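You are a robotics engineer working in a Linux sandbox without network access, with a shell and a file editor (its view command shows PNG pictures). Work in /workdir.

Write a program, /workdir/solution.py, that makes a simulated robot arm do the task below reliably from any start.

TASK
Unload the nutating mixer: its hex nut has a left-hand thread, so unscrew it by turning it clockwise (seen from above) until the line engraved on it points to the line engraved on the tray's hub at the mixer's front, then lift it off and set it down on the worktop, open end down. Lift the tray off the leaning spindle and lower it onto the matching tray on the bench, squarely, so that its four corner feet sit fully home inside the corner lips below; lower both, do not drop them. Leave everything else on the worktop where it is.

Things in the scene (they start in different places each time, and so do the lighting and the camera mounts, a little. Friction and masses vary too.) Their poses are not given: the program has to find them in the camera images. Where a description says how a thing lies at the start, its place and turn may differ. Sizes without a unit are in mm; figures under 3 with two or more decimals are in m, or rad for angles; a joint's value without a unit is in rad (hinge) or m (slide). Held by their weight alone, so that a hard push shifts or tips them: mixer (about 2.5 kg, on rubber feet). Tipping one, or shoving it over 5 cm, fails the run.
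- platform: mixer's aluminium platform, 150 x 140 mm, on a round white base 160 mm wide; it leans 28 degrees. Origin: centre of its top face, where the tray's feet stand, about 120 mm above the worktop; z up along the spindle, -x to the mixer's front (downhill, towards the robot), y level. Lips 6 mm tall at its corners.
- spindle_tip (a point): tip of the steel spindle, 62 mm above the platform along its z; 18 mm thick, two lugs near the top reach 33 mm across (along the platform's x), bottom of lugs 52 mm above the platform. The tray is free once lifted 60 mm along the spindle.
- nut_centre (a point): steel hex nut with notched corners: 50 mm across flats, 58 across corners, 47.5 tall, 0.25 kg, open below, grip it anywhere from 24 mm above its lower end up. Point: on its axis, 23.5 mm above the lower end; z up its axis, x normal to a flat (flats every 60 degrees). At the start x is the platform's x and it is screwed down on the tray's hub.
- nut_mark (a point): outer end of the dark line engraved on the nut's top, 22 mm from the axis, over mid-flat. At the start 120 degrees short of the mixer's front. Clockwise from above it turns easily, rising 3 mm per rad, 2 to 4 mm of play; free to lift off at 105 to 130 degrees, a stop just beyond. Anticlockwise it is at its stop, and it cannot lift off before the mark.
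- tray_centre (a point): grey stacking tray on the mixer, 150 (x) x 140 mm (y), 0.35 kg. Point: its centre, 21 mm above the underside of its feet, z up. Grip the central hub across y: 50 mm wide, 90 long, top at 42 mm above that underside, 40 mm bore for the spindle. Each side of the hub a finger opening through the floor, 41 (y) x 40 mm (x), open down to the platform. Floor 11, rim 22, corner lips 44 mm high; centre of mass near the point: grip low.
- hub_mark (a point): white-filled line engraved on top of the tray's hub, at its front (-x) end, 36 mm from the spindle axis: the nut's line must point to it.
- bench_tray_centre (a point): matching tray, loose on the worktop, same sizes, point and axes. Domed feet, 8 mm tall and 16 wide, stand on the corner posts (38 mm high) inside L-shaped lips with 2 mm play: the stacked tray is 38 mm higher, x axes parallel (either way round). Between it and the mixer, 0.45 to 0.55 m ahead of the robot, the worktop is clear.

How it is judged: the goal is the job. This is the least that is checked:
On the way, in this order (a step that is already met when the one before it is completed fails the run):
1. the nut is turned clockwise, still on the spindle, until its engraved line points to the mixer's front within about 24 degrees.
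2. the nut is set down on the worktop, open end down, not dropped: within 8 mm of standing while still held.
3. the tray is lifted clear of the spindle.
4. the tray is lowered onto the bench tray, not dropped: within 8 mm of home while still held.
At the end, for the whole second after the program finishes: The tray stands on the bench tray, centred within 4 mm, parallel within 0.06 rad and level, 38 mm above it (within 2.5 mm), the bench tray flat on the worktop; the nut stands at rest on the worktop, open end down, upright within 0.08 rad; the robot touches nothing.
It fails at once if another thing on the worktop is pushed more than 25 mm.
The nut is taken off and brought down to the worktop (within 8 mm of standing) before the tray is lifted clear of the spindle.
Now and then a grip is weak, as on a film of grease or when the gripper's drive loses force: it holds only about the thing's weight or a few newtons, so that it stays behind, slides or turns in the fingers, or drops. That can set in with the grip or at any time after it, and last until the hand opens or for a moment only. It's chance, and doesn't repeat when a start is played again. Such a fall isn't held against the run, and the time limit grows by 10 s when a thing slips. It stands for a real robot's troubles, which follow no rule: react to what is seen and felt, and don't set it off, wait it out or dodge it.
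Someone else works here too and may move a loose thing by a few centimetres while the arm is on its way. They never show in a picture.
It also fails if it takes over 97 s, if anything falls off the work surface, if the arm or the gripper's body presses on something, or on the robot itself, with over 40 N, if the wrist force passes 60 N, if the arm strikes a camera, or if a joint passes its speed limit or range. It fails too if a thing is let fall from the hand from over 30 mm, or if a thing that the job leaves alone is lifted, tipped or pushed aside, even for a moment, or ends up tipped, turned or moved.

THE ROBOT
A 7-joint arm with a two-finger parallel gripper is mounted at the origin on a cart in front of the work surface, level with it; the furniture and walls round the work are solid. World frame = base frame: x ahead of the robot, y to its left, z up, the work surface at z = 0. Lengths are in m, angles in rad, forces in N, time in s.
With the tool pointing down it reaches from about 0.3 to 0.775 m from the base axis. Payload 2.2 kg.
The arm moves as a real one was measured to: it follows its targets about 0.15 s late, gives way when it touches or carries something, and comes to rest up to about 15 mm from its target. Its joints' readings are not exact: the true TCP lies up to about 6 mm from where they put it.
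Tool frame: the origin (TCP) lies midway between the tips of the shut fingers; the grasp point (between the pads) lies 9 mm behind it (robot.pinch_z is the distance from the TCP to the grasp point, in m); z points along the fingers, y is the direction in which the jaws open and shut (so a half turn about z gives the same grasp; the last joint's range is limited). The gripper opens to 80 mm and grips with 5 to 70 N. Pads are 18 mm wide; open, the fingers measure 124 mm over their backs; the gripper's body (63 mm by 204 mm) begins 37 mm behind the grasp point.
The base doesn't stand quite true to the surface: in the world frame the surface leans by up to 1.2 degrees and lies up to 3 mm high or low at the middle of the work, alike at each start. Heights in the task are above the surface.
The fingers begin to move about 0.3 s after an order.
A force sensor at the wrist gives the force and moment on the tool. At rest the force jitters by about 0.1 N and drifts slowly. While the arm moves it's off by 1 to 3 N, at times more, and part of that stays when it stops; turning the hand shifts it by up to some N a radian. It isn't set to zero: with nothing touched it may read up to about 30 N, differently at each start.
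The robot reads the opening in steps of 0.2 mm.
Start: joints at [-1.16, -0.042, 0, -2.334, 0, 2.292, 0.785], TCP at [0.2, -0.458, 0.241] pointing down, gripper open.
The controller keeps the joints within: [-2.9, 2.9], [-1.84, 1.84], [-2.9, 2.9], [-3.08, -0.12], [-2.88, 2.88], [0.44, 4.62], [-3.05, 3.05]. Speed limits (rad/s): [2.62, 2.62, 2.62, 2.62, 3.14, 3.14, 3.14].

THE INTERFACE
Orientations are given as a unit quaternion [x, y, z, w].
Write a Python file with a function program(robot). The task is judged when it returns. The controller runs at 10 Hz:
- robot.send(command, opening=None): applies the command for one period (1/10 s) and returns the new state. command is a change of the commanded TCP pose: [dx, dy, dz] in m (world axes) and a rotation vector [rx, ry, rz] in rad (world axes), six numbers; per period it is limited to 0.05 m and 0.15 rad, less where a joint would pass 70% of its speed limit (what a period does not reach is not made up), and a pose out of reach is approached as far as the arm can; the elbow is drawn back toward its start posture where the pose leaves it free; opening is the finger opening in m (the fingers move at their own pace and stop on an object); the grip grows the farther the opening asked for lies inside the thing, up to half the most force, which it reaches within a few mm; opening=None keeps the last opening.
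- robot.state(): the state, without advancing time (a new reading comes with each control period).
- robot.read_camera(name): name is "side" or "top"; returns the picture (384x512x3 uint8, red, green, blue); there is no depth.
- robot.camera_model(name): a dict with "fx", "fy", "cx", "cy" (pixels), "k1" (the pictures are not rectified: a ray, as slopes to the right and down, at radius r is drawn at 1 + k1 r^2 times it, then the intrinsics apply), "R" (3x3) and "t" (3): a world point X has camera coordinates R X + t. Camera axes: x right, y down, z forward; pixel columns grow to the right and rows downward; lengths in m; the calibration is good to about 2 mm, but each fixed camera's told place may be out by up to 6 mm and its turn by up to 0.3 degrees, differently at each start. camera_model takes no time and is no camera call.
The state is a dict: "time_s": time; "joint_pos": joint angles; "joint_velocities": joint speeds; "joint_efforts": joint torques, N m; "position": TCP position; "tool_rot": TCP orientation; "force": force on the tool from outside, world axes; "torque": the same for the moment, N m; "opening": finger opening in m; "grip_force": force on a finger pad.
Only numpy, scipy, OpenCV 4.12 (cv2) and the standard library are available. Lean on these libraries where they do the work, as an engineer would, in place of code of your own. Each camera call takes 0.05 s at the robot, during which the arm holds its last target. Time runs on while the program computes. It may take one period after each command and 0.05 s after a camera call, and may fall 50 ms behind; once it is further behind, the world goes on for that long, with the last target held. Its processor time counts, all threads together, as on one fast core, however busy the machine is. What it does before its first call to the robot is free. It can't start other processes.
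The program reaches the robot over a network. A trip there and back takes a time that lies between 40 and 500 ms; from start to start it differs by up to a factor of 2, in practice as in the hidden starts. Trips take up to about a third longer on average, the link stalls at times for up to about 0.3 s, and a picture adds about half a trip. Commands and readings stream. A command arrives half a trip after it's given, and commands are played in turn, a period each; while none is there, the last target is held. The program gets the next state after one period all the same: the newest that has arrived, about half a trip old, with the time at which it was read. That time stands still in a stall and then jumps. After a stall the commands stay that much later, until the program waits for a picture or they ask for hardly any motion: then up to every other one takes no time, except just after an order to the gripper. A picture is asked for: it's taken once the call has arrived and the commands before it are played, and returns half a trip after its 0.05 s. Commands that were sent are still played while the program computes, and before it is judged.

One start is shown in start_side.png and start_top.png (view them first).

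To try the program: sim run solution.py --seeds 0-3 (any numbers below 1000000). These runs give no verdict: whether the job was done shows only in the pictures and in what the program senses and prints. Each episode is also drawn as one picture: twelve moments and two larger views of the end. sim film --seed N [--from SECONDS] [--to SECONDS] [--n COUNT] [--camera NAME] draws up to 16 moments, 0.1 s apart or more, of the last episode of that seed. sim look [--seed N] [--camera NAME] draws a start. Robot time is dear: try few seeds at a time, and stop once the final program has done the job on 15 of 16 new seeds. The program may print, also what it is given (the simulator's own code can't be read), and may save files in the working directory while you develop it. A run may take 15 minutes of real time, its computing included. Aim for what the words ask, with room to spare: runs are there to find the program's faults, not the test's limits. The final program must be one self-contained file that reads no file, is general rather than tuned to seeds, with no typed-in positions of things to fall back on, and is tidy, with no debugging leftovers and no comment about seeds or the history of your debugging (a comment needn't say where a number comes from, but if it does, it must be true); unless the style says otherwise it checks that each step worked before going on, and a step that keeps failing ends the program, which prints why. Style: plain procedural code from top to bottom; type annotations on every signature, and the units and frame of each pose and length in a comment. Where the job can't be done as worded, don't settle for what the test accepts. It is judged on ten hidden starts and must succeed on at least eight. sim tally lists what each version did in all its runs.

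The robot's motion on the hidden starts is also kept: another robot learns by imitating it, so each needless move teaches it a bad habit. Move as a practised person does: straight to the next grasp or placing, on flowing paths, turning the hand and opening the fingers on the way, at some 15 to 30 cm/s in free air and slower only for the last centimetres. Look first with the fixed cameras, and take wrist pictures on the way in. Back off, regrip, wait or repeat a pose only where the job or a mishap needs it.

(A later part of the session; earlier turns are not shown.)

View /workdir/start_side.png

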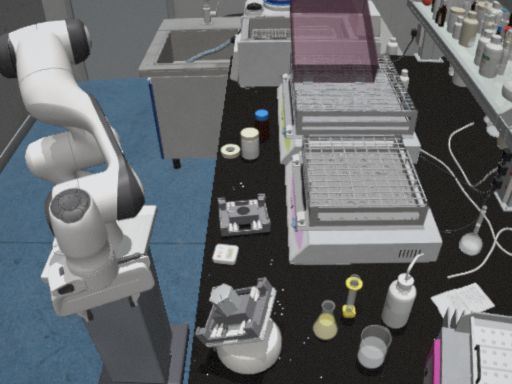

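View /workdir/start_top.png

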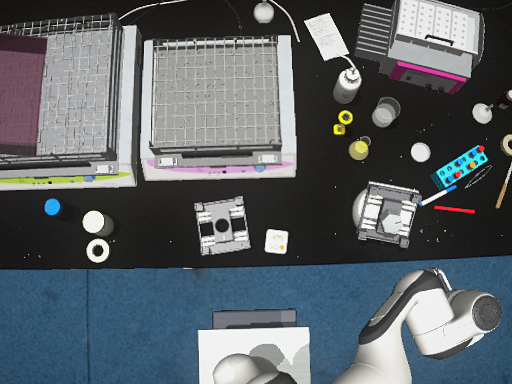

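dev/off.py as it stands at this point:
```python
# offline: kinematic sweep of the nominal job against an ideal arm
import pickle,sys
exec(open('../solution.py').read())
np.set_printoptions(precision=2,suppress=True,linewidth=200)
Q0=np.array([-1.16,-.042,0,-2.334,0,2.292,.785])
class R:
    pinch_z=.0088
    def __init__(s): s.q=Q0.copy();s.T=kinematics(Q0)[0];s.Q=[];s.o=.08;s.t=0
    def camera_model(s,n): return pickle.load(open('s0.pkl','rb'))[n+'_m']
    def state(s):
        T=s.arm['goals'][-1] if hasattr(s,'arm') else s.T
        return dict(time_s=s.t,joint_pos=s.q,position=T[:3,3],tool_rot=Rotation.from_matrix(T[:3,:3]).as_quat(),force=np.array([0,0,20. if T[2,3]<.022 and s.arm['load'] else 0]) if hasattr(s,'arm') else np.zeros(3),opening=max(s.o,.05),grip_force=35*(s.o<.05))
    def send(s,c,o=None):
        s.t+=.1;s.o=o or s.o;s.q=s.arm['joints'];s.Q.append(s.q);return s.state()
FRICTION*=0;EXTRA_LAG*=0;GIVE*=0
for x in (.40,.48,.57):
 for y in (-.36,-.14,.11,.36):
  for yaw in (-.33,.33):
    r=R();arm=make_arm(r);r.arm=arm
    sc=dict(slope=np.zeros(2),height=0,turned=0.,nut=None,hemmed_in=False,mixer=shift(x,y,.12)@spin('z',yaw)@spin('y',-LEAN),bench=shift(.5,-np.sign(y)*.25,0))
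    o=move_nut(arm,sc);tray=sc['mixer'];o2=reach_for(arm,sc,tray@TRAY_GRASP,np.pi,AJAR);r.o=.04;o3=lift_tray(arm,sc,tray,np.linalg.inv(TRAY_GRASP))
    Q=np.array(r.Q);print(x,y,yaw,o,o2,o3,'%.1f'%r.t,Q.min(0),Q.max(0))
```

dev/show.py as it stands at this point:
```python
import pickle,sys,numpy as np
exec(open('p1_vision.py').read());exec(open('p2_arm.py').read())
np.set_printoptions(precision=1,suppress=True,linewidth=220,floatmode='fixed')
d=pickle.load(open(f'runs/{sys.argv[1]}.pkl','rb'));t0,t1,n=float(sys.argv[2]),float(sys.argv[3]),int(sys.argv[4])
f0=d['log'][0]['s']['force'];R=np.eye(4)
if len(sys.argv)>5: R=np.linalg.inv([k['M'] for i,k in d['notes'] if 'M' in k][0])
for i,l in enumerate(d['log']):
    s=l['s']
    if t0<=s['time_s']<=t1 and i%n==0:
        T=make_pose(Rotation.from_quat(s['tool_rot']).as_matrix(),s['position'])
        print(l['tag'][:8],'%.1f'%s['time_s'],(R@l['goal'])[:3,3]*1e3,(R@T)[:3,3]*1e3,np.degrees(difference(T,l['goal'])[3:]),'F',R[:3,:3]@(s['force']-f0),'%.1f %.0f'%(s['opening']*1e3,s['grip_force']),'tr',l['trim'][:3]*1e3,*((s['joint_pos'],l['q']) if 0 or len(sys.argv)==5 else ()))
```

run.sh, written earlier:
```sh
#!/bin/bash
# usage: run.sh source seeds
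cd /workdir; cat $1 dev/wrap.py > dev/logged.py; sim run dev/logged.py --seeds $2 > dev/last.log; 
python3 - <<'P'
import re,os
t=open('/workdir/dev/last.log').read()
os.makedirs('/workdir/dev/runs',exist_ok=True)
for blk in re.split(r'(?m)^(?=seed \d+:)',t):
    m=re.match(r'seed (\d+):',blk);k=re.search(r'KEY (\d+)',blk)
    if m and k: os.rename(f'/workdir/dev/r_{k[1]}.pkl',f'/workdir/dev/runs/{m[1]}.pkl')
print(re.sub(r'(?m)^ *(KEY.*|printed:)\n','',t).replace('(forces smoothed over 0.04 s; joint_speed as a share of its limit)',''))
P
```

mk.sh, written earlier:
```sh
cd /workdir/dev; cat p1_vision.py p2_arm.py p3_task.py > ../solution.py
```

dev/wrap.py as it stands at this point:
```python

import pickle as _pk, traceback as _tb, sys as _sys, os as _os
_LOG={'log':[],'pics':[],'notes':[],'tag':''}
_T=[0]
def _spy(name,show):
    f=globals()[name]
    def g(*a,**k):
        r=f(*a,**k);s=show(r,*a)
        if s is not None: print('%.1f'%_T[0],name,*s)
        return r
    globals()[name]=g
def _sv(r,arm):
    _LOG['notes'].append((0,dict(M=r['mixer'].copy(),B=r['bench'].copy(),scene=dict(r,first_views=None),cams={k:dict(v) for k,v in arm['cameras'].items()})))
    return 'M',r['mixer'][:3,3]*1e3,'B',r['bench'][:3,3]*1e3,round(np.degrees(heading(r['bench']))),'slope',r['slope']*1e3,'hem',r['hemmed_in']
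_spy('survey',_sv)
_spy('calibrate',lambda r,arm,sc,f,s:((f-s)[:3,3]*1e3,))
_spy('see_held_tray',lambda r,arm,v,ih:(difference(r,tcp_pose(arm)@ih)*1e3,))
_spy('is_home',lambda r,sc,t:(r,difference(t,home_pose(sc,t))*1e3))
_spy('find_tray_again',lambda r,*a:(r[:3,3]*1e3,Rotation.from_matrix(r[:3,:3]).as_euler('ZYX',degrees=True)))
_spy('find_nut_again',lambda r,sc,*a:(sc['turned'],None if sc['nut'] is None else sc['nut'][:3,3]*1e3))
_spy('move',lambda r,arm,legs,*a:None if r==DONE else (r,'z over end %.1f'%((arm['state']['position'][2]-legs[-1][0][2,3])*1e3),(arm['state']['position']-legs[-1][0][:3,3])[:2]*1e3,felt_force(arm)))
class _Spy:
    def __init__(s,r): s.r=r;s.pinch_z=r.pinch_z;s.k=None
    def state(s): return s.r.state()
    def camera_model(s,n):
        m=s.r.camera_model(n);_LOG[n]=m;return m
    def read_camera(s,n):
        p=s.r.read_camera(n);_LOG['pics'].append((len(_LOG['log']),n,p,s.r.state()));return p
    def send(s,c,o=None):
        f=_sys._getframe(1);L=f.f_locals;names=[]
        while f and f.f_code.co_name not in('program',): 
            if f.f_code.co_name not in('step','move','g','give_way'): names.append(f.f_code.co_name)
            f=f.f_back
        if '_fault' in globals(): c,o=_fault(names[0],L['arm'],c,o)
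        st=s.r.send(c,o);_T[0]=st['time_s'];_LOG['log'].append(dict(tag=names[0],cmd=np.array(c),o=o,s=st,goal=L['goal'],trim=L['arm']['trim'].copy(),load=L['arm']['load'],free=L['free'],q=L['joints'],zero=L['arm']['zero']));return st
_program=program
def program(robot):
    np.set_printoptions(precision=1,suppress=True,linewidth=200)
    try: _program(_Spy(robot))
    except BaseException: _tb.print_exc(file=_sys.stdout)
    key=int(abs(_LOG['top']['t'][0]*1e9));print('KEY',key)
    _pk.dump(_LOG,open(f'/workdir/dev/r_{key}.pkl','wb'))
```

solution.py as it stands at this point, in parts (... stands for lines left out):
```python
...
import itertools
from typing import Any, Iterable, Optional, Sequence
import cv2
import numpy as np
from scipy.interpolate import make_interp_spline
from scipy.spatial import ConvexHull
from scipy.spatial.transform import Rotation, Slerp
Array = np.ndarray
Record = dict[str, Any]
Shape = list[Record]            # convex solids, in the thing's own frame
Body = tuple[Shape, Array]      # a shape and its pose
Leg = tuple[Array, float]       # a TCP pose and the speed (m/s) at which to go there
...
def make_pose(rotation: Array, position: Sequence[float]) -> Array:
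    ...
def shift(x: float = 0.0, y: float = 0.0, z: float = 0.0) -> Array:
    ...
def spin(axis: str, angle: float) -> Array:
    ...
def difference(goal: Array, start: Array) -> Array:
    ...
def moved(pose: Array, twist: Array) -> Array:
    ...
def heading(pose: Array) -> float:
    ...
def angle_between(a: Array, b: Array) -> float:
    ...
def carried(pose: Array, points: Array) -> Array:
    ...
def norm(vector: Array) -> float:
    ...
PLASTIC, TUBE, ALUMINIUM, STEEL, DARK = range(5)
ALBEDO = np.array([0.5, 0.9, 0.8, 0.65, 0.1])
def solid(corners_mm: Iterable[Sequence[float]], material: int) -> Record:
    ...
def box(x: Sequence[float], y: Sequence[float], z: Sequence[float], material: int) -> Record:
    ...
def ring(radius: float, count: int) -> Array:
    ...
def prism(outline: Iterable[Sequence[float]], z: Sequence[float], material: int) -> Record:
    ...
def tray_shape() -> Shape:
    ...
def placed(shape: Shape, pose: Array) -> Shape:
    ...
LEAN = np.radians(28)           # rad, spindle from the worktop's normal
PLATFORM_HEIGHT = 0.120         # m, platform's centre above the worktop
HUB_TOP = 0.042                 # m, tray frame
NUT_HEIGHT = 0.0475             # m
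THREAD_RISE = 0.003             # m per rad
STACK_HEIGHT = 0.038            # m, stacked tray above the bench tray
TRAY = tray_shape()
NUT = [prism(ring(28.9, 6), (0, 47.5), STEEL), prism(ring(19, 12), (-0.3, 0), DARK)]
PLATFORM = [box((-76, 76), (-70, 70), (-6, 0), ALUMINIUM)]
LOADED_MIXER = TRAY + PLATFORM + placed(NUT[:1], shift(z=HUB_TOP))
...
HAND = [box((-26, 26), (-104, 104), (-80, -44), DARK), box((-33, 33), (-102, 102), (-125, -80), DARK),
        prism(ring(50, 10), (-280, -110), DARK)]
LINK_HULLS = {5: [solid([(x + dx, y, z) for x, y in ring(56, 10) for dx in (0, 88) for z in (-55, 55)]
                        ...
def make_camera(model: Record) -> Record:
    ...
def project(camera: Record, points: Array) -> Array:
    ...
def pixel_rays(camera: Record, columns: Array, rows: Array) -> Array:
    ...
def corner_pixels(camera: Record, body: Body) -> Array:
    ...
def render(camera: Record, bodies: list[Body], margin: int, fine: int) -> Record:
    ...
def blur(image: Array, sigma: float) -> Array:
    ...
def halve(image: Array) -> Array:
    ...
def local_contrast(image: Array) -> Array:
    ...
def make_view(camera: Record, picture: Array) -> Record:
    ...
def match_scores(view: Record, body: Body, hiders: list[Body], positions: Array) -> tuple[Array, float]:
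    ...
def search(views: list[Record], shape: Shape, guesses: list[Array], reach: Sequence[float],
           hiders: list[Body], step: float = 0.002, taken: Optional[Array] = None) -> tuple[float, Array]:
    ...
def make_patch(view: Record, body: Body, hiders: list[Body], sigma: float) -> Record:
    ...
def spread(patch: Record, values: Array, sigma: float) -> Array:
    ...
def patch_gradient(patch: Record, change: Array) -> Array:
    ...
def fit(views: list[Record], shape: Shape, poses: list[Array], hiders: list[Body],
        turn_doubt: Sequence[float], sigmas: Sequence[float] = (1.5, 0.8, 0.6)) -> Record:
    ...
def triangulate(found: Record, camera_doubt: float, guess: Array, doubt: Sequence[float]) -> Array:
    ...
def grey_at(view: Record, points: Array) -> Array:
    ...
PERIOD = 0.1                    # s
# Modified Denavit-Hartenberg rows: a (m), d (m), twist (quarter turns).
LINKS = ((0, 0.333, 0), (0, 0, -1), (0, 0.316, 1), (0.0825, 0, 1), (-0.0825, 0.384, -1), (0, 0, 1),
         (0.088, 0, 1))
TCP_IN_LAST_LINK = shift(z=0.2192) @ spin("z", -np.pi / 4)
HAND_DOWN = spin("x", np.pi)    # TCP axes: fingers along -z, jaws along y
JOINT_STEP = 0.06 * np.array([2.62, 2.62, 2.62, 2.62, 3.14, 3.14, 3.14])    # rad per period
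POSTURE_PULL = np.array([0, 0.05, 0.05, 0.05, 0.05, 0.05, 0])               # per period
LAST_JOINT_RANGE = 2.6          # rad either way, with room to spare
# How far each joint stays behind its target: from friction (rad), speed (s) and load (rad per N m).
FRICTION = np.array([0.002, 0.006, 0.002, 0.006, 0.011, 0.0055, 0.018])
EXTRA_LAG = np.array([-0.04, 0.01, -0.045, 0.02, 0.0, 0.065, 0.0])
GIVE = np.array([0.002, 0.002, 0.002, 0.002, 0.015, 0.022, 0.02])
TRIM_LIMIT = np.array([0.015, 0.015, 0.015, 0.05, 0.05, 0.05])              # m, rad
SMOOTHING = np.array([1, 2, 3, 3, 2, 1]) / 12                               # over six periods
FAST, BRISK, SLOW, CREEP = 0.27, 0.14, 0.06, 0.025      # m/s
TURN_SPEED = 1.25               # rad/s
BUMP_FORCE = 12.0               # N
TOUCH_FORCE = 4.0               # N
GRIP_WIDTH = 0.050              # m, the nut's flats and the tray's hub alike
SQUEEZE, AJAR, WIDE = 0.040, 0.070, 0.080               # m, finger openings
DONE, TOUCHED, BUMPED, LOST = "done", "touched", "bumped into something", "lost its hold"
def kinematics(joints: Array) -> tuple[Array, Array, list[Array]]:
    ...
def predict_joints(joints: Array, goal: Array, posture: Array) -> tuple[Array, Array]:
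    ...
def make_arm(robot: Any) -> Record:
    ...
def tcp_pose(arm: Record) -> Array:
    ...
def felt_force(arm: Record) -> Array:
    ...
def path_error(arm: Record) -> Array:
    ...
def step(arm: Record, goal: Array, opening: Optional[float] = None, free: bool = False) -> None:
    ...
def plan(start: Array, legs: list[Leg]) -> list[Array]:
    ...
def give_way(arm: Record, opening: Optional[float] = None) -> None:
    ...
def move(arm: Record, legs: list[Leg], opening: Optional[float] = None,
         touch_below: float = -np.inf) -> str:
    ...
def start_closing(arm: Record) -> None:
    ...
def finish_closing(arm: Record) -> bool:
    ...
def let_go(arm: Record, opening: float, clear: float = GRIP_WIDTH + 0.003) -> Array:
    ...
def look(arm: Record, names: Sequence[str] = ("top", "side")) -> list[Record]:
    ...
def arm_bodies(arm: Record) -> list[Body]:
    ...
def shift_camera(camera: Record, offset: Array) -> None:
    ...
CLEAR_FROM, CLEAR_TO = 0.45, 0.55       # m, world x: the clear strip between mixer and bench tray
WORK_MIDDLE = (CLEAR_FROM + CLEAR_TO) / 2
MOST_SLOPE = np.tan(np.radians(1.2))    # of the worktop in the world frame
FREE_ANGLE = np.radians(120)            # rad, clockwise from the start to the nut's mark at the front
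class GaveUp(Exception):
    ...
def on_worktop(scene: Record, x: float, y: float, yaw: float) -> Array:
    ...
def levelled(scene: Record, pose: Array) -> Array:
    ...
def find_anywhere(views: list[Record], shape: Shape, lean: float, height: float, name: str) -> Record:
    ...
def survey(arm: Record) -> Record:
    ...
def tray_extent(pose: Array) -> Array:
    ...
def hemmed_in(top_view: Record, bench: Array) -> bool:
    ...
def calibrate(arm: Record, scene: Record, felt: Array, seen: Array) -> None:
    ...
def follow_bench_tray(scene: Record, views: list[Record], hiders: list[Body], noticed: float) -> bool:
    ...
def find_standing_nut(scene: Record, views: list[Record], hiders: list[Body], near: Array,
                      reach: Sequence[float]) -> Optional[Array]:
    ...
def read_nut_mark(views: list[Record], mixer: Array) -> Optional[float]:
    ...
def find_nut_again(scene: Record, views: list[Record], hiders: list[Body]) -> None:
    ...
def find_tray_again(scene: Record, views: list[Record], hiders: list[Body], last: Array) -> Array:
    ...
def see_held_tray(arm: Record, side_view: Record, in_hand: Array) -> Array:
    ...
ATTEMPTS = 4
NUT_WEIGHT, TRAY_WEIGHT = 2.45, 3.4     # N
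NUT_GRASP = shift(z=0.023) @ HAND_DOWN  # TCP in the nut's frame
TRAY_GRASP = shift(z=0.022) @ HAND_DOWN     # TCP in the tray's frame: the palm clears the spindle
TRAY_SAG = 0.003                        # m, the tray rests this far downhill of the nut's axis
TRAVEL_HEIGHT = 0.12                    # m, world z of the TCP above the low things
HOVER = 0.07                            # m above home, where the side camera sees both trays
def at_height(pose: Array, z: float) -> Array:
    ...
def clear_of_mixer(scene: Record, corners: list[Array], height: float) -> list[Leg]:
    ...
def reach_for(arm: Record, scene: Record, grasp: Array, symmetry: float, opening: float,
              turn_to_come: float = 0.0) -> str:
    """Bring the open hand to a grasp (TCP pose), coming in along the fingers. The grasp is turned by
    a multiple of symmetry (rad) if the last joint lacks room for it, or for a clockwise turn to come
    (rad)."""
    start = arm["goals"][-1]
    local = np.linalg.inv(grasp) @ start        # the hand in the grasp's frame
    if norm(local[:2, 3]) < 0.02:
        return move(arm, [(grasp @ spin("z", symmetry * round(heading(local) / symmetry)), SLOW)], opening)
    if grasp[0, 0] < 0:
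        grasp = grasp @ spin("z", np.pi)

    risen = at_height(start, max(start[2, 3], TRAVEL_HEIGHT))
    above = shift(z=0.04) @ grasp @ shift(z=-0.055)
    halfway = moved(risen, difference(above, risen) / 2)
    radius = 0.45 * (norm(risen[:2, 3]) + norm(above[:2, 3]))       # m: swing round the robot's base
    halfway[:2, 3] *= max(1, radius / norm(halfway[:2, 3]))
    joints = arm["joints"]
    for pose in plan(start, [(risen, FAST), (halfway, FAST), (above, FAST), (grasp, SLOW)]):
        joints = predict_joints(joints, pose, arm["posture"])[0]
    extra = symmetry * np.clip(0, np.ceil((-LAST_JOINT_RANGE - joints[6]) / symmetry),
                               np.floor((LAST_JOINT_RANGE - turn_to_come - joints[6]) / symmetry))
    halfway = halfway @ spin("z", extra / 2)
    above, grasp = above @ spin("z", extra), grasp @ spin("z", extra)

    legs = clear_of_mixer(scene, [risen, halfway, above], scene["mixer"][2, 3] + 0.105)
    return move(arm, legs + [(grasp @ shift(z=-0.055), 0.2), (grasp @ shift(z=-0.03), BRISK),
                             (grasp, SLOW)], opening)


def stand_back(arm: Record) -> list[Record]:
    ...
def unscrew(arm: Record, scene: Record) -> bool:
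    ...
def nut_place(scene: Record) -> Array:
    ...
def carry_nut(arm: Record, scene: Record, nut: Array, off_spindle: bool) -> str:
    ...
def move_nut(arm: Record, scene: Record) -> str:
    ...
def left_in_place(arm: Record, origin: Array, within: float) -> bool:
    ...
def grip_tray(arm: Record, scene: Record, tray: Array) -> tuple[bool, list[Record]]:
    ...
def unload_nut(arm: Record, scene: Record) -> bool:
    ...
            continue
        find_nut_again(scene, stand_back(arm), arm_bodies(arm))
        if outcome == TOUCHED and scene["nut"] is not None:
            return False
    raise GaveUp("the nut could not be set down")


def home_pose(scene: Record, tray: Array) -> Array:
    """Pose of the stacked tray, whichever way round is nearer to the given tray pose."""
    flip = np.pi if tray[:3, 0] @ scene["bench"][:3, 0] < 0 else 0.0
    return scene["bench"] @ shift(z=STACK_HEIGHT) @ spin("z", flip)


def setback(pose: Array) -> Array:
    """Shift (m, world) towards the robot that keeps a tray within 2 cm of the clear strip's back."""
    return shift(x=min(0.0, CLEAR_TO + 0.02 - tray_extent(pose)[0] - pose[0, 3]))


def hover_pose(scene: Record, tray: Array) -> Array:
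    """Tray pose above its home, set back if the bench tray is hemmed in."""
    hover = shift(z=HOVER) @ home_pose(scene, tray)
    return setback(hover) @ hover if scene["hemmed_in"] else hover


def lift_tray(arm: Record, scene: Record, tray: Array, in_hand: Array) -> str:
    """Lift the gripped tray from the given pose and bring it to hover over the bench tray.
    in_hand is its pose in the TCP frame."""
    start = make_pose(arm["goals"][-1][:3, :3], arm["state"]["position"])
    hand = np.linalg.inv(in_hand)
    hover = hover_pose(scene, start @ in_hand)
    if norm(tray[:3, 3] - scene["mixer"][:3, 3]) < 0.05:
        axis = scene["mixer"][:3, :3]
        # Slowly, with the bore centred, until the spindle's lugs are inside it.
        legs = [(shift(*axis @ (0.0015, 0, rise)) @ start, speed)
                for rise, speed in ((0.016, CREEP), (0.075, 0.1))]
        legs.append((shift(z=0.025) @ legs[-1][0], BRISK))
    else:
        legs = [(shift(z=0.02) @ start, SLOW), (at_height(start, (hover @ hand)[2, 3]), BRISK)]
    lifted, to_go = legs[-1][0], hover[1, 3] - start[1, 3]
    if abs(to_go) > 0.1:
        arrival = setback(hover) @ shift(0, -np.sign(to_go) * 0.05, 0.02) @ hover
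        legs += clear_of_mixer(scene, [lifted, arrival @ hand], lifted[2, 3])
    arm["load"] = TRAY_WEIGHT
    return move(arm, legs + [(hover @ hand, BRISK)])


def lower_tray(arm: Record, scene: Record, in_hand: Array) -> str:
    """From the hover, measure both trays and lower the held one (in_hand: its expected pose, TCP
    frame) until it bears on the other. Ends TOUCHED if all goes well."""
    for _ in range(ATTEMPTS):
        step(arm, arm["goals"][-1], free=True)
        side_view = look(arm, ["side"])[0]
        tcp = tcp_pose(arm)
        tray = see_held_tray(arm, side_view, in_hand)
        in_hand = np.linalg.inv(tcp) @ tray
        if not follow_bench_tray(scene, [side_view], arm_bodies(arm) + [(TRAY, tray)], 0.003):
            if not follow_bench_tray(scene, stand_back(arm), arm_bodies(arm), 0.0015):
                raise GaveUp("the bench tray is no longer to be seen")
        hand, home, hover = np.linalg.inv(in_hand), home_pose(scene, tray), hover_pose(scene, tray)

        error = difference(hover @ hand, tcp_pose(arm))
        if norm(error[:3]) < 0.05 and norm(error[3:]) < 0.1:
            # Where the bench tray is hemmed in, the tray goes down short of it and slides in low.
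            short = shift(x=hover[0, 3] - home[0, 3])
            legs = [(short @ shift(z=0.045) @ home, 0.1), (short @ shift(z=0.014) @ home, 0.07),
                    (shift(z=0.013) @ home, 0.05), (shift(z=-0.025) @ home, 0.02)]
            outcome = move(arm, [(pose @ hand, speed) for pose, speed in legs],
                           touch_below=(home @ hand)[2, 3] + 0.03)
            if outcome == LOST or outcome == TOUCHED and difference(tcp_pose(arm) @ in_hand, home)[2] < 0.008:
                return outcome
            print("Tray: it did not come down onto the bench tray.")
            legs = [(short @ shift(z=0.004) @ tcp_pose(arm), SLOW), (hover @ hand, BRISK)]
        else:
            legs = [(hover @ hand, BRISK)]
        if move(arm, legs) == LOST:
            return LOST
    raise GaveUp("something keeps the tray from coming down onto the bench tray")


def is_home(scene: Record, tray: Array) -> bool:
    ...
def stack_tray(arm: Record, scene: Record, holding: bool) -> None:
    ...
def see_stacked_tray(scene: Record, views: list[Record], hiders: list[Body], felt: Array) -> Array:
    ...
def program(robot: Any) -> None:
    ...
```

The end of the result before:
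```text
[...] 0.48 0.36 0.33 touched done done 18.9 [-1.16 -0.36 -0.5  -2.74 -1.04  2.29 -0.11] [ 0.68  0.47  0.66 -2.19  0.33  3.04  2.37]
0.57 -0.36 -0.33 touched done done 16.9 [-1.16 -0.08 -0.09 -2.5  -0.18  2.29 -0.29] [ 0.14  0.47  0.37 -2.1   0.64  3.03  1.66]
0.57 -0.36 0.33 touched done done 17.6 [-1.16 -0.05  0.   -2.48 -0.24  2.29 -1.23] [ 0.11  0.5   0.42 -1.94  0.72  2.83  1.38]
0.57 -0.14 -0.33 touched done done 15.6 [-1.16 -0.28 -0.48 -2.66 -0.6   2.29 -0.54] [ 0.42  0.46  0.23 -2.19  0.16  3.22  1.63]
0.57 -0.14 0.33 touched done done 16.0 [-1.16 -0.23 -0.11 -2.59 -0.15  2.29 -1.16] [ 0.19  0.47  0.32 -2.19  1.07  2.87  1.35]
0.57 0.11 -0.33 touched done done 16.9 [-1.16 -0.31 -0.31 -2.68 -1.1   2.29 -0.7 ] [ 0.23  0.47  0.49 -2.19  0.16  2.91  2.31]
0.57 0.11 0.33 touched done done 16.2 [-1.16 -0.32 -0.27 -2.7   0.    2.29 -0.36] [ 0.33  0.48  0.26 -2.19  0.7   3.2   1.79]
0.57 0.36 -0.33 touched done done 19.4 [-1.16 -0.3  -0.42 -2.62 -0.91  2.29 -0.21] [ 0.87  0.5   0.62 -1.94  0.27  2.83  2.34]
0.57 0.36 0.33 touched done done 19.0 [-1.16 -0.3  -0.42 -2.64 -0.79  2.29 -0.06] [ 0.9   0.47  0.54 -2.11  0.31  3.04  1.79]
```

```bash
cd /workdir/dev; sed -e 's/for x in (.*/for x in (.4,):/; s/for y in (.*/for y in (.36,):/; s/for yaw in (.*/for yaw in (-.33,):/' off.py > off2.py; echo 'print(Q[:110:5])' >> off2.py; python3 off2.py
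```

```text
0.4 0.36 -0.33 touched done done 20.2 [-1.16 -0.44 -0.67 -2.72 -0.96  2.29 -3.01] [ 0.82  0.47  0.77 -2.18  0.3   2.82  2.14]
[[-1.16 -0.04  0.   -2.33  0.    2.29  0.79]
 [-1.09 -0.16  0.05 -2.47 -0.01  2.35  0.67]
 [-0.9  -0.34  0.16 -2.66  0.    2.44  0.47]
 [-0.66 -0.39  0.26 -2.71  0.    2.51  0.31]
 [-0.45 -0.34  0.36 -2.67 -0.06  2.57  0.17]
 [-0.22 -0.43  0.47 -2.72 -0.14  2.56  0.06]
 [-0.01 -0.4   0.6  -2.66 -0.26  2.5  -0.03]
 [ 0.12 -0.22  0.73 -2.48 -0.46  2.42 -0.13]
 [ 0.18  0.02  0.74 -2.39 -0.76  2.42 -0.01]
 [ 0.27  0.12  0.61 -2.37 -0.9   2.45  0.08]
 [ 0.35  0.13  0.52 -2.37 -0.9   2.46  0.09]
 [ 0.44  0.12  0.43 -2.37 -0.89  2.47  0.27]
 [ 0.53  0.11  0.34 -2.38 -0.87  2.48  0.88]
 [ 0.61  0.1   0.27 -2.38 -0.85  2.48  1.49]
 [ 0.67  0.1   0.21 -2.38 -0.84  2.48  2.05]
 [ 0.71  0.09  0.17 -2.38 -0.83  2.48  2.14]
 [ 0.74  0.06  0.15 -2.39 -0.8   2.46  2.11]
 [ 0.73 -0.09  0.1  -2.46 -0.65  2.44  1.93]
 [ 0.63 -0.24 -0.1  -2.62 -0.47  2.53  1.55]
 [ 0.51 -0.16 -0.31 -2.64 -0.3   2.61  1.17]
 [ 0.38  0.09 -0.43 -2.51  0.04  2.64  0.69]
 [ 0.2   0.36 -0.32 -2.4   0.27  2.73  0.44]]
```

```bash
cd /workdir/dev; python3 - <<'E'
s=open('p3_task.py').read()
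a=s.index('def home_pose(');b=s.index('def setback(')
s=s[:a]+'''def home_pose(scene: Record) -> Array:
    """Pose of the tray once it is stacked."""
    return scene["bench"] @ shift(z=STACK_HEIGHT)


'''+s[b:]
import re
s=re.sub(r'home_pose\(scene, (tray|felt)\)','home_pose(scene)',s)
s=s.replace('def hover_pose(scene: Record, tray: Array)','def hover_pose(scene: Record)').replace('hover_pose(scene, start @ in_hand)','hover_pose(scene)').replace('hover_pose(scene, tray)','hover_pose(scene)')
s=s.replace("LAST_JOINT_RANGE - turn_to_come - joints","LAST_JOINT_RANGE - 1.1 * turn_to_come - joints")
open('p3_task.py','w').write(s)
E
sed -i 's/^LAST_JOINT_RANGE = 2.6 /LAST_JOINT_RANGE = 2.8 /' p2_arm.py; sed -i 's/home_pose(sc,t)/home_pose(sc)/' wrap.py; sh mk.sh; python3 off.py | cut -c1-200 | sed -n '7,8p;15p'; ./run.sh solution.py 7,0,2,12 | grep -v drawn
```

```text
0.4 0.36 -0.33 touched done done 19.7 [-1.16 -0.44 -0.63 -2.72 -0.98  2.29 -0.13] [ 0.76  0.47  0.77 -2.18  0.3   2.82  2.76]
0.4 0.36 0.33 touched done done 19.2 [-1.16 -0.52 -0.56 -2.89 -1.37  2.29 -1.02] [ 0.57  0.47  0.68 -2.18  0.27  2.96  2.39]
0.48 0.36 -0.33 touched done done 19.5 [-1.16 -0.34 -0.54 -2.67 -0.94  2.29 -0.13] [ 0.8   0.48  0.71 -2.17  0.29  2.83  2.58]
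seed 7: ran (27.83 s, 0.88 s of it while the program computed)
  peaks : {'wrist_N': 16.8, 'joint_speed': 0.41}
    0.0 survey M [ 507.7 -292.7  115.2] B [541.8 247.1   5.5] 13 slope [ 3.2 19.3] hem True
    10.6 move touched z over end 31.4 [0.6 1.8] [-2.2  0.4  9.2]
    15.3 calibrate [-1.3 -2.6  1.3]
    19.8 see_held_tray [-7.5 -1.7 -1.8 -0.3 31.1  0.5]
    23.5 move touched z over end 22.9 [2.3 0.9] [ 0.1 -0.5  5.1]
    26.0 is_home True [ 1.   1.  -0.8 -3.1 -5.1  8.7]
    Done: the nut stands on the worktop and the tray sits home on the bench tray.
seed 0: ran (18.69 s, 1.57 s of it while the program computed)
  peaks : {'wrist_N': 14.87, 'joint_speed': 0.4}
    0.0 survey M [492.3 219.2 124.3] B [ 505.6 -125.1   -1.2] 9 slope [-7.1 16.4] hem True
    11.8 move touched z over end 32.6 [ 0.7 -0. ] [-2.7  1.8  6.2]
    14.1 move bumped into something z over end 81.3 [-22.5  -0.5] [-0.2  3.3  5. ]
    14.1 calibrate [0.7 0.1 3.1]
    Stopped: the tray cannot be found lying the right way up.
seed 2: ran (32.57 s, 0.82 s of it while the program computed)
  peaks : {'wrist_N': 10.92, 'joint_speed': 0.4}; upsets: ['bench_tray was moved 19 mm at 11.5 s']
    0.0 survey M [473.9 302.4 126.9] B [ 478.5 -232.1   -3.2] -18 slope [-3.  19.2] hem True
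    12.2 move touched z over end 32.7 [0.4 0.4] [-0.9 -0.3  5.6]
    16.7 calibrate [-3.8 -4.6  3.2]
    18.3 move lost its hold z over end 50.6 [-24.7 554.8] [-0.2 -3.7 -0.2]
    Tray: the hand lost its hold.
    25.7 see_held_tray [ -1.3   0.4  -4.3   1.3 -12.9   9.4]
    28.5 move touched z over end 25.6 [ 1.6 -0.8] [-2.1  1.5  4.8]
    30.8 is_home True [ 2.4  1.2 -0.2 11.6 -7.1 -1.4]
    Done: the nut stands on the worktop and the tray sits home on the bench tray.
seed 12: ran (27.09 s, 0.98 s of it while the program computed)
  peaks : {'wrist_N': 15.38, 'joint_speed': 0.5}
    0.0 survey M [ 457.7 -344.3  113. ] B [486.  244.9   5.2] -16 slope [ 0.7 20.9] hem True
    10.7 move touched z over end 32.2 [0.3 0.2] [-1.7 -0.1  4.7]
    15.4 calibrate [-0.1 -1.9  2.4]
    20.0 see_held_tray [-6.5  1.9 -1.7  1.5  2.1  7.9]
    22.8 move touched z over end 24.0 [ 2. -0.] [-3.4 -2.1  4.4]
    25.1 is_home True [ 2.1  0.1 -0.5  5.5  2.3  7.1]
    Done: the nut stands on the worktop and the tray sits home on the bench tray.
4 run
```

```bash
cd /workdir/dev; python3 show.py 0 12 15 1 M | cut -c1-150; python3 show.py 2 15 22.5 1 M | cut -c1-150; sim film --seed 0 --from 13.2 --to 14.4 --n 8 --camera side; ls pics
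```

```text
let_go 12.0 [   4.5 -179.6 -109.0] [   5.0 -179.3 -109.5] [-0.2 -0.4 -0.2] F [ 2.4 -0.4  8.8] 49.8 35 tr [0.9 0.7 0.9]
let_go 12.1 [   4.5 -179.6 -109.0] [   5.0 -179.3 -109.3] [-0.2 -0.4 -0.2] F [2.0 0.7 1.6] 49.8 35 tr [0.9 0.7 0.9]
let_go 12.2 [   4.5 -179.6 -109.0] [   5.0 -179.4 -109.3] [-0.2 -0.4 -0.2] F [ 0.2  0.1 -0.4] 51.5 0 tr [0.9 0.7 0.9]
let_go 12.3 [   4.5 -179.6 -109.0] [   4.6 -179.7 -109.4] [-0.2 -0.3 -0.2] F [-0.2  0.2 -0.1] 59.8 0 tr [0.9 0.7 0.9]
reach_fo 12.4 [   5.5 -179.5 -107.0] [   4.5 -179.5 -109.4] [-0.1 -0.3 -0.3] F [-0.7  0.3  0.1] 67.8 0 tr [0.8 0.7 0.9]
reach_fo 12.5 [   8.6 -179.4 -101.0] [   4.3 -179.1 -109.3] [-0.1 -0.3 -0.2] F [-0.3  0.6 -0.1] 69.7 0 tr [0.8 0.7 0.9]
reach_fo 12.6 [  14.8 -179.3  -89.0] [   4.4 -179.0 -109.3] [-0.0 -0.3 -0.3] F [-0.1  0.7 -0.1] 70.0 0 tr [0.8 0.7 1.0]
reach_fo 12.7 [  23.6 -178.2  -71.2] [   5.7 -178.9 -107.0] [ 0.1 -0.1 -0.5] F [-0.7 -0.7 -0.5] 70.0 0 tr [0.7 0.6 1.0]
reach_fo 12.8 [  33.2 -175.1  -49.6] [  10.4 -178.1  -98.9] [ 0.6  0.6 -1.1] F [-1.6 -0.0 -0.8] 70.0 0 tr [0.7 0.6 1.0]
reach_fo 12.9 [  41.6 -168.5  -26.6] [  20.0 -175.7  -83.3] [ 1.3  1.7 -1.9] F [-1.0 -0.2 -1.9] 70.0 0 tr [0.7 0.6 1.0]
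reach_fo 13.0 [  47.4 -158.0   -4.3] [  33.1 -172.9  -61.5] [ 2.3  2.9 -3.4] F [ 0.9 -2.0 -1.1] 70.0 0 tr [0.7 0.6 1.0]
reach_fo 13.1 [  51.2 -144.2   17.5] [  45.6 -169.3  -36.7] [ 3.1  3.9 -5.3] F [ 0.3  0.4 -0.1] 70.0 0 tr [0.7 0.6 1.0]
reach_fo 13.2 [  53.7 -128.4   39.0] [  53.8 -160.4  -11.8] [ 3.8  4.4 -6.9] F [ 1.7 -1.5  0.3] 70.0 0 tr [0.7 0.6 1.0]
reach_fo 13.3 [  54.7 -111.4   59.0] [  57.5 -145.7   11.6] [ 4.3  4.8 -8.0] F [ 0.3 -0.6 -0.9] 70.0 0 tr [0.7 0.6 1.0]
reach_fo 13.4 [ 53.6 -93.0  76.3] [  58.9 -128.8   33.3] [ 4.7  5.1 -8.9] F [ 0.6  1.2 -0.8] 70.0 0 tr [0.7 0.6 1.0]
reach_fo 13.5 [ 49.3 -72.7  89.7] [  60.2 -112.1   53.3] [ 5.2  5.4 -9.9] F [ 1.2 -5.7  2.1] 70.0 4 tr [0.7 0.6 1.0]
reach_fo 13.6 [ 42.0 -51.2  98.6] [  64.3 -101.0   71.4] [  5.4   5.7 -11.4] F [ 3.9 -7.5 -0.7] 70.0 4 tr [0.7 0.6 1.0]
reach_fo 13.7 [ 32.9 -31.2 102.4] [ 65.0 -86.4  87.3] [  5.2   5.7 -12.1] F [  4.9 -10.4   1.4] 70.0 5 tr [0.7 0.6 1.0]
reach_fo 13.8 [ 23.3 -15.4 100.6] [ 60.6 -66.0  99.9] [  4.7   4.8 -11.3] F [  8.6 -11.4   7.8] 70.0 5 tr [0.7 0.6 1.0]
reach_fo 13.9 [15.0 -5.7 93.2] [ 49.9 -42.4 107.2] [ 3.8  3.2 -8.9] F [ 7.3 -5.9  5.0] 70.0 3 tr [0.7 0.6 1.0]
reach_fo 14.0 [ 32.5 -24.1 100.2] [ 35.6 -19.5 109.2] [ 2.4  0.9 -4.7] F [ 5.6 -1.1  7.1] 70.0 3 tr [0.7 0.6 1.0]
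reach_fo 14.1 [ 49.9 -42.4 107.2] [ 20.8  -6.3 104.1] [ 1.3  0.2 -1.6] F [-1.4  3.5  1.7] 70.0 1 tr [0.7 0.6 1.0]
let_go 14.7 [ 52.2 -38.1 104.6] [ 46.2 -38.5 109.0] [-0.6  0.2  0.8] F [-0.8 -0.5 -0.5] 70.0 0 tr [0.7 0.6 1.0]
stand_ba 14.8 [ 52.2 -38.1 105.7] [ 46.3 -38.6 108.9] [-0.6  0.2  0.8] F [-1.2  0.0 -0.0] 70.0 0 tr [1.7 0.3 0.9]
stand_ba 14.9 [ 52.2 -38.1 109.2] [ 49.2 -40.1 108.4] [-0.6  0.1  0.5] F [-1.1 -1.2 -0.8] 70.0 0 tr [2.7 0.1 0.7]
stand_ba 15.0 [ 52.4 -38.0 117.1] [ 52.5 -41.2 108.5] [-0.4  0.0  0.1] F [-0.4 -0.5  0.1] 70.0 0 tr [3.4 0.2 0.4]
reach_fo 15.0 [ 1.6 -0.3 71.0] [ 10.9 -13.9 100.9] [1.0 1.2 0.1] F [-0.9 -0.4  1.8] 70.0 0 tr [0.1 0.6 0.7]
reach_fo 15.1 [-0.6 -0.4 58.8] [ 2.4 -5.7 91.9] [0.7 0.7 0.3] F [-1.0  0.8  1.9] 70.0 0 tr [0.1 0.6 0.7]
reach_fo 15.2 [-1.3 -0.5 49.1] [-3.5 -2.3 79.9] [0.2 0.6 0.3] F [-1.1  2.0 -1.1] 70.0 0 tr [0.1 0.6 0.7]
reach_fo 15.3 [-1.3 -0.5 41.5] [-6.0 -1.7 66.9] [0.0 0.6 0.2] F [-0.8  0.2  1.8] 70.0 0 tr [0.1 0.6 0.7]
reach_fo 15.4 [-1.3 -0.5 35.2] [-5.8 -2.2 54.9] [-0.0  0.6  0.2] F [ 0.9 -0.1 -0.1] 70.0 0 tr [0.1 0.6 0.7]
reach_fo 15.5 [-1.3 -0.5 30.1] [-4.8 -2.6 45.5] [-0.1  0.7  0.1] F [-0.1 -0.4 -0.1] 70.0 0 tr [0.8 0.7 1.0]
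reach_fo 15.6 [-1.3 -0.5 26.0] [-4.2 -2.4 38.7] [-0.1  0.6  0.1] F [ 0.6 -0.9  0.2] 70.0 0 tr [1.3 0.9 1.2]
reach_fo 15.7 [-1.3 -0.5 23.5] [-3.6 -2.0 33.6] [-0.1  0.5  0.0] F [ 0.5  0.4 -0.3] 70.0 0 tr [1.7 1.0 1.4]
reach_fo 15.8 [-1.3 -0.5 22.3] [-2.9 -1.9 29.5] [-0.2  0.4 -0.0] F [-0.2  0.5  0.5] 70.0 0 tr [2.0 1.2 1.6]
reach_fo 15.9 [-1.3 -0.5 22.0] [-2.2 -1.8 26.3] [-0.2  0.3 -0.1] F [-0.2  1.2  0.1] 70.0 0 tr [2.3 1.3 1.7]
start_cl 16.0 [-1.3 -0.5 22.0] [-1.6 -1.8 24.3] [-0.2  0.2 -0.2] F [ 0.4 -0.5  0.3] 70.0 0 tr [2.4 1.5 1.7]
finish_c 16.4 [-1.3 -0.5 22.0] [-0.5 -1.2 23.5] [-0.3  0.1 -0.1] F [0.1 0.1 0.0] 60.8 0 tr [2.4 1.5 1.7]
finish_c 16.5 [-1.3 -0.5 22.0] [-0.3 -1.4 23.4] [-0.3  0.1 -0.1] F [-0.0 -1.4  0.7] 51.1 1 tr [2.4 1.5 1.7]
finish_c 16.6 [-1.3 -0.5 22.0] [-0.3 -1.3 23.3] [-0.3  0.0 -0.1] F [-0.4 -0.8  1.8] 49.8 35 tr [2.4 1.5 1.7]
finish_c 16.7 [-1.3 -0.5 22.0] [-0.3 -1.3 23.3] [-0.4 -0.0 -0.1] F [-0.3 -2.3  4.3] 49.8 35 tr [2.4 1.5 1.7]
lift_tra 16.8 [-1.2 -0.5 22.2] [-0.3 -1.2 23.2] [-0.4 -0.1 -0.0] F [-0.6 -1.7  1.0] 50.0 12 tr [2.4 1.6 1.6]
lift_tra 17.0 [-1.1 -0.5 22.8] [-0.1 -1.2 23.1] [-0.5 -0.2  0.0] F [-0.2 -1.7  1.0] 50.0 11 tr [2.4 1.7 1.3]
lift_tra 17.1 [-1.0 -0.6 24.1] [-0.1 -1.2 23.1] [-0.5 -0.2  0.1] F [-0.7 -2.0  0.9] 50.0 11 tr [2.4 1.8 1.1]
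lift_tra 17.2 [-0.7 -0.6 25.9] [ 0.3 -1.0 23.1] [-0.4 -0.2  0.1] F [-1.4 -3.5  0.4] 50.0 11 tr [2.3 1.9 1.0]
lift_tra 17.3 [-0.4 -0.7 28.2] [ 1.0 -1.0 23.0] [-0.3 -0.3  0.1] F [-1.0 -3.0  0.1] 50.0 11 tr [2.2 2.0 0.8]
lift_tra 17.4 [-0.0 -0.9 30.7] [ 1.2 -0.9 23.0] [-0.3 -0.4  0.1] F [-1.3 -2.9 -0.1] 50.0 11 tr [1.9 2.2 0.7]
lift_tra 17.5 [ 0.3 -1.0 33.1] [ 1.4 -0.8 23.3] [-0.3 -0.4 -0.0] F [-1.1 -3.2 -1.1] 50.0 11 tr [1.6 2.3 0.6]
lift_tra 17.6 [ 0.7 -1.1 36.2] [ 2.2 -0.7 24.1] [-0.2 -0.4 -0.2] F [ 0.0 -3.2 -1.2] 50.0 11 tr [1.3 2.4 0.5]
lift_tra 17.7 [ 0.9 -1.2 40.6] [ 3.4 -0.7 25.4] [-0.1 -0.5 -0.3] F [-0.3 -3.5 -1.0] 50.0 11 tr [0.9 2.6 0.4]
lift_tra 17.8 [ 1.1 -1.2 46.9] [ 4.0 -0.6 27.5] [ 0.0 -0.5 -0.4] F [-0.5 -3.8 -1.1] 50.0 11 tr [0.4 2.7 0.2]
lift_tra 17.9 [ 1.2 -1.3 55.0] [ 4.3 -0.6 30.3] [ 0.1 -0.4 -0.3] F [-0.3 -4.0 -1.2] 50.0 11 tr [-0.2  2.8 -0.0]
lift_tra 18.0 [ 1.2 -1.3 64.4] [ 4.3 -0.5 33.9] [ 0.3 -0.3 -0.3] F [-0.1 -4.1 -0.7] 50.0 11 tr [-0.7  3.0 -0.2]
lift_tra 18.1 [ 1.3 -1.3 74.4] [ 4.2 -0.4 38.7] [ 0.5 -0.3 -0.2] F [ 0.3 -4.2 -1.2] 49.8 11 tr [-1.2  3.0 -0.4]
lift_tra 18.2 [ 1.9 -1.2 84.7] [ 3.9 -0.7 45.2] [ 0.7 -0.2 -0.2] F [ 1.1 -7.0 -0.3] 46.0 4 tr [-1.7  3.0 -0.6]
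lift_tra 18.3 [ 3.7 -1.7 94.9] [ 3.7  0.8 54.8] [ 1.0 -0.3 -0.1] F [ 0.3  0.5 -0.2] 40.7 0 tr [-2.1  3.1 -0.8]
let_go 18.4 [ 3.7  0.8 54.8] [ 3.6  5.8 67.3] [ 1.5 -0.5  0.2] F [ 0.1 -1.2 -0.7] 40.1 0 tr [-2.1  3.1 -0.8]
let_go 18.5 [ 3.7  0.8 54.8] [ 3.6  7.0 78.5] [ 1.4 -0.6  0.3] F [-0.3  1.2 -1.0] 40.1 0 tr [-2.1  3.1 -0.8]
let_go 18.6 [ 3.7  0.8 54.8] [ 4.5  6.6 88.4] [ 1.4 -0.7  0.4] F [-0.1 -0.6  1.1] 40.1 0 tr [-2.1  3.1 -0.8]
let_go 18.7 [ 3.7  0.8 54.8] [ 1.6  7.8 85.6] [ 1.3 -0.7  1.0] F [2.5 0.9 3.9] 40.1 0 tr [-2.1  3.1 -0.8]
let_go 18.8 [ 3.7  0.8 54.8] [-5.1  1.8 67.0] [0.4 0.4 0.5] F [-0.3  1.3 -0.7] 40.1 0 tr [-2.1  3.1 -0.8]
let_go 18.9 [ 3.7  0.8 54.8] [-5.5 -1.8 53.7] [-0.1  1.2  0.0] F [-0.3 -0.4 -2.9] 46.9 0 tr [-2.1  3.1 -0.8]
let_go 19.0 [ 3.7  0.8 54.8] [-3.7 -0.5 51.1] [-0.1  1.2 -0.1] F [-0.2  0.5 -1.4] 54.1 0 tr [-2.1  3.1 -0.8]
let_go 19.0 [ 3.7  0.8 54.8] [-3.7 -0.5 51.1] [-0.1  1.2 -0.1] F [-0.2  0.5 -1.4] 54.1 0 tr [-2.1  3.1 -0.8]
let_go 19.2 [ 3.7  0.8 54.8] [-1.0  2.1 52.5] [ 0.1  0.9 -0.1] F [-0.4 -0.0 -0.1] 69.5 0 tr [-2.1  3.1 -0.8]
reach_fo 19.3 [ 3.7  0.7 54.3] [-1.2  2.3 52.6] [ 0.1  0.9 -0.0] F [-0.1 -0.1  0.0] 70.0 0 tr [-1.7  2.8 -0.2]
reach_fo 19.4 [ 3.4  0.7 52.8] [-1.4  2.5 52.7] [0.1 0.9 0.0] F [-0.3  0.2 -0.3] 70.0 0 tr [-1.3  2.4  0.4]
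reach_fo 19.5 [ 3.0  0.6 49.9] [-1.5  2.6 52.8] [0.1 0.9 0.0] F [-0.3  0.1 -0.2] 70.0 0 tr [-0.9  2.0  1.0]
reach_fo 19.6 [ 2.3  0.4 45.4] [-1.3  2.4 52.7] [0.1 0.8 0.0] F [-0.5 -0.2 -0.1] 70.0 0 tr [-0.4  1.6  1.5]
reach_fo 19.7 [ 1.5  0.2 40.0] [-0.7  2.0 52.5] [-0.0  0.7  0.1] F [-0.4 -0.4 -0.2] 70.0 0 tr [0.1 1.3 1.8]
reach_fo 19.8 [ 0.6 -0.0 34.3] [ 0.4  1.6 52.2] [-0.1  0.4  0.2] F [-0.0  0.1  0.3] 70.0 0 tr [0.6 0.9 2.0]
reach_fo 19.9 [-0.1 -0.2 29.3] [ 0.9  1.1 50.9] [-0.1  0.1  0.2] F [-0.9  0.2  0.7] 70.0 0 tr [0.9 0.7 2.2]
reach_fo 20.0 [-0.7 -0.3 25.6] [ 0.2  0.1 47.1] [-0.0  0.0  0.3] F [-0.0 -0.9  0.2] 70.0 0 tr [1.1 0.6 2.3]
reach_fo 20.1 [-1.1 -0.4 23.3] [-1.3 -1.3 41.4] [0.0 0.0 0.3] F [-0.5  0.3  0.2] 70.0 0 tr [1.5 0.5 2.4]
reach_fo 20.2 [-1.2 -0.4 22.3] [-2.1 -2.2 35.3] [0.0 0.0 0.2] F [0.1 0.3 0.0] 70.0 0 tr [1.9 0.6 2.5]
reach_fo 20.3 [-1.3 -0.5 22.0] [-2.1 -2.5 30.2] [0.0 0.0 0.2] F [-0.1 -0.6 -0.4] 70.0 0 tr [2.3 0.8 2.6]
start_cl 20.4 [-1.3 -0.5 22.0] [-1.8 -2.5 26.6] [-0.0 -0.0  0.1] F [-0.2  0.3 -0.8] 70.0 0 tr [2.7 1.1 2.7]
finish_c 20.9 [-1.3 -0.5 22.0] [ 0.1 -1.7 24.2] [-0.1 -0.2 -0.1] F [-0.1 -0.1 -0.0] 60.8 0 tr [2.7 1.1 2.7]
finish_c 21.0 [-1.3 -0.5 22.0] [ 0.2 -1.8 24.2] [-0.1 -0.2 -0.1] F [-0.5 -2.9  1.3] 51.1 1 tr [2.7 1.1 2.7]
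finish_c 21.1 [-1.3 -0.5 22.0] [ 0.2 -1.7 24.2] [-0.1 -0.2 -0.1] F [-0.5  0.2  0.1] 49.8 35 tr [2.7 1.1 2.7]
finish_c 21.2 [-1.3 -0.5 22.0] [ 0.2 -1.7 24.2] [-0.1 -0.2 -0.0] F [-0.6  0.4  0.3] 49.8 35 tr [2.7 1.1 2.7]
lift_tra 21.3 [-1.2 -0.5 22.2] [ 0.2 -1.7 24.2] [-0.2 -0.2 -0.0] F [-0.3  0.4  0.3] 49.8 35 tr [2.7 1.3 2.4]
lift_tra 21.4 [-1.1 -0.5 22.8] [ 0.2 -1.6 24.3] [-0.2 -0.2 -0.0] F [-0.4 -0.0 -0.6] 49.8 35 tr [2.7 1.5 2.0]
lift_tra 21.5 [-0.9 -0.6 24.1] [ 0.3 -1.4 24.4] [-0.1 -0.3  0.0] F [-1.3 -0.5 -2.2] 49.8 35 tr [2.7 1.6 1.6]
lift_tra 21.6 [-0.6 -0.7 25.9] [ 0.4 -1.3 24.4] [-0.1 -0.3  0.0] F [-1.7 -0.3 -2.7] 49.8 35 tr [2.7 1.8 1.3]
lift_tra 21.7 [-0.3 -0.9 28.2] [ 0.4 -1.3 24.4] [-0.1 -0.3  0.0] F [-1.7 -0.3 -2.6] 49.8 35 tr [2.6 1.9 1.0]
lift_tra 21.8 [ 0.2 -1.0 30.6] [ 0.4 -1.3 24.4] [-0.2 -0.3  0.0] F [-1.6 -0.2 -3.1] 49.8 35 tr [2.5 2.0 0.9]
lift_tra 21.9 [ 0.6 -1.2 33.1] [ 0.3 -1.2 24.5] [-0.1 -0.3 -0.1] F [-1.1 -0.6 -3.4] 49.8 35 tr [2.4 2.2 0.8]
lift_tra 22.0 [ 0.9 -1.3 35.9] [ 0.4 -1.0 24.8] [ 0.0 -0.3 -0.2] F [-1.3 -1.9 -3.9] 49.8 35 tr [2.3 2.3 0.8]
lift_tra 22.1 [ 1.3 -1.5 39.8] [ 0.8 -0.2 26.0] [ 0.1 -0.2 -0.2] F [-1.9 -2.0 -3.1] 49.8 35 tr [2.1 2.4 0.7]
lift_tra 22.2 [ 1.5 -1.6 45.3] [ 1.6  1.2 28.4] [ 0.4 -0.3 -0.2] F [-1.5 -0.2 -3.8] 49.8 35 tr [1.9 2.3 0.7]
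lift_tra 22.3 [ 1.6 -1.6 52.6] [ 2.4  3.4 32.1] [ 0.7 -0.3 -0.1] F [-1.8  0.0 -3.9] 49.8 35 tr [1.6 2.1 0.6]
lift_tra 22.4 [ 1.7 -1.7 61.5] [ 2.3  5.0 36.7] [ 1.0 -0.3  0.1] F [-1.8 -0.7 -3.6] 49.8 35 tr [1.2 1.6 0.4]
picture: /workdir/dev/pics/part_1_0.png
part_0_7.png
part_1_0.png
```

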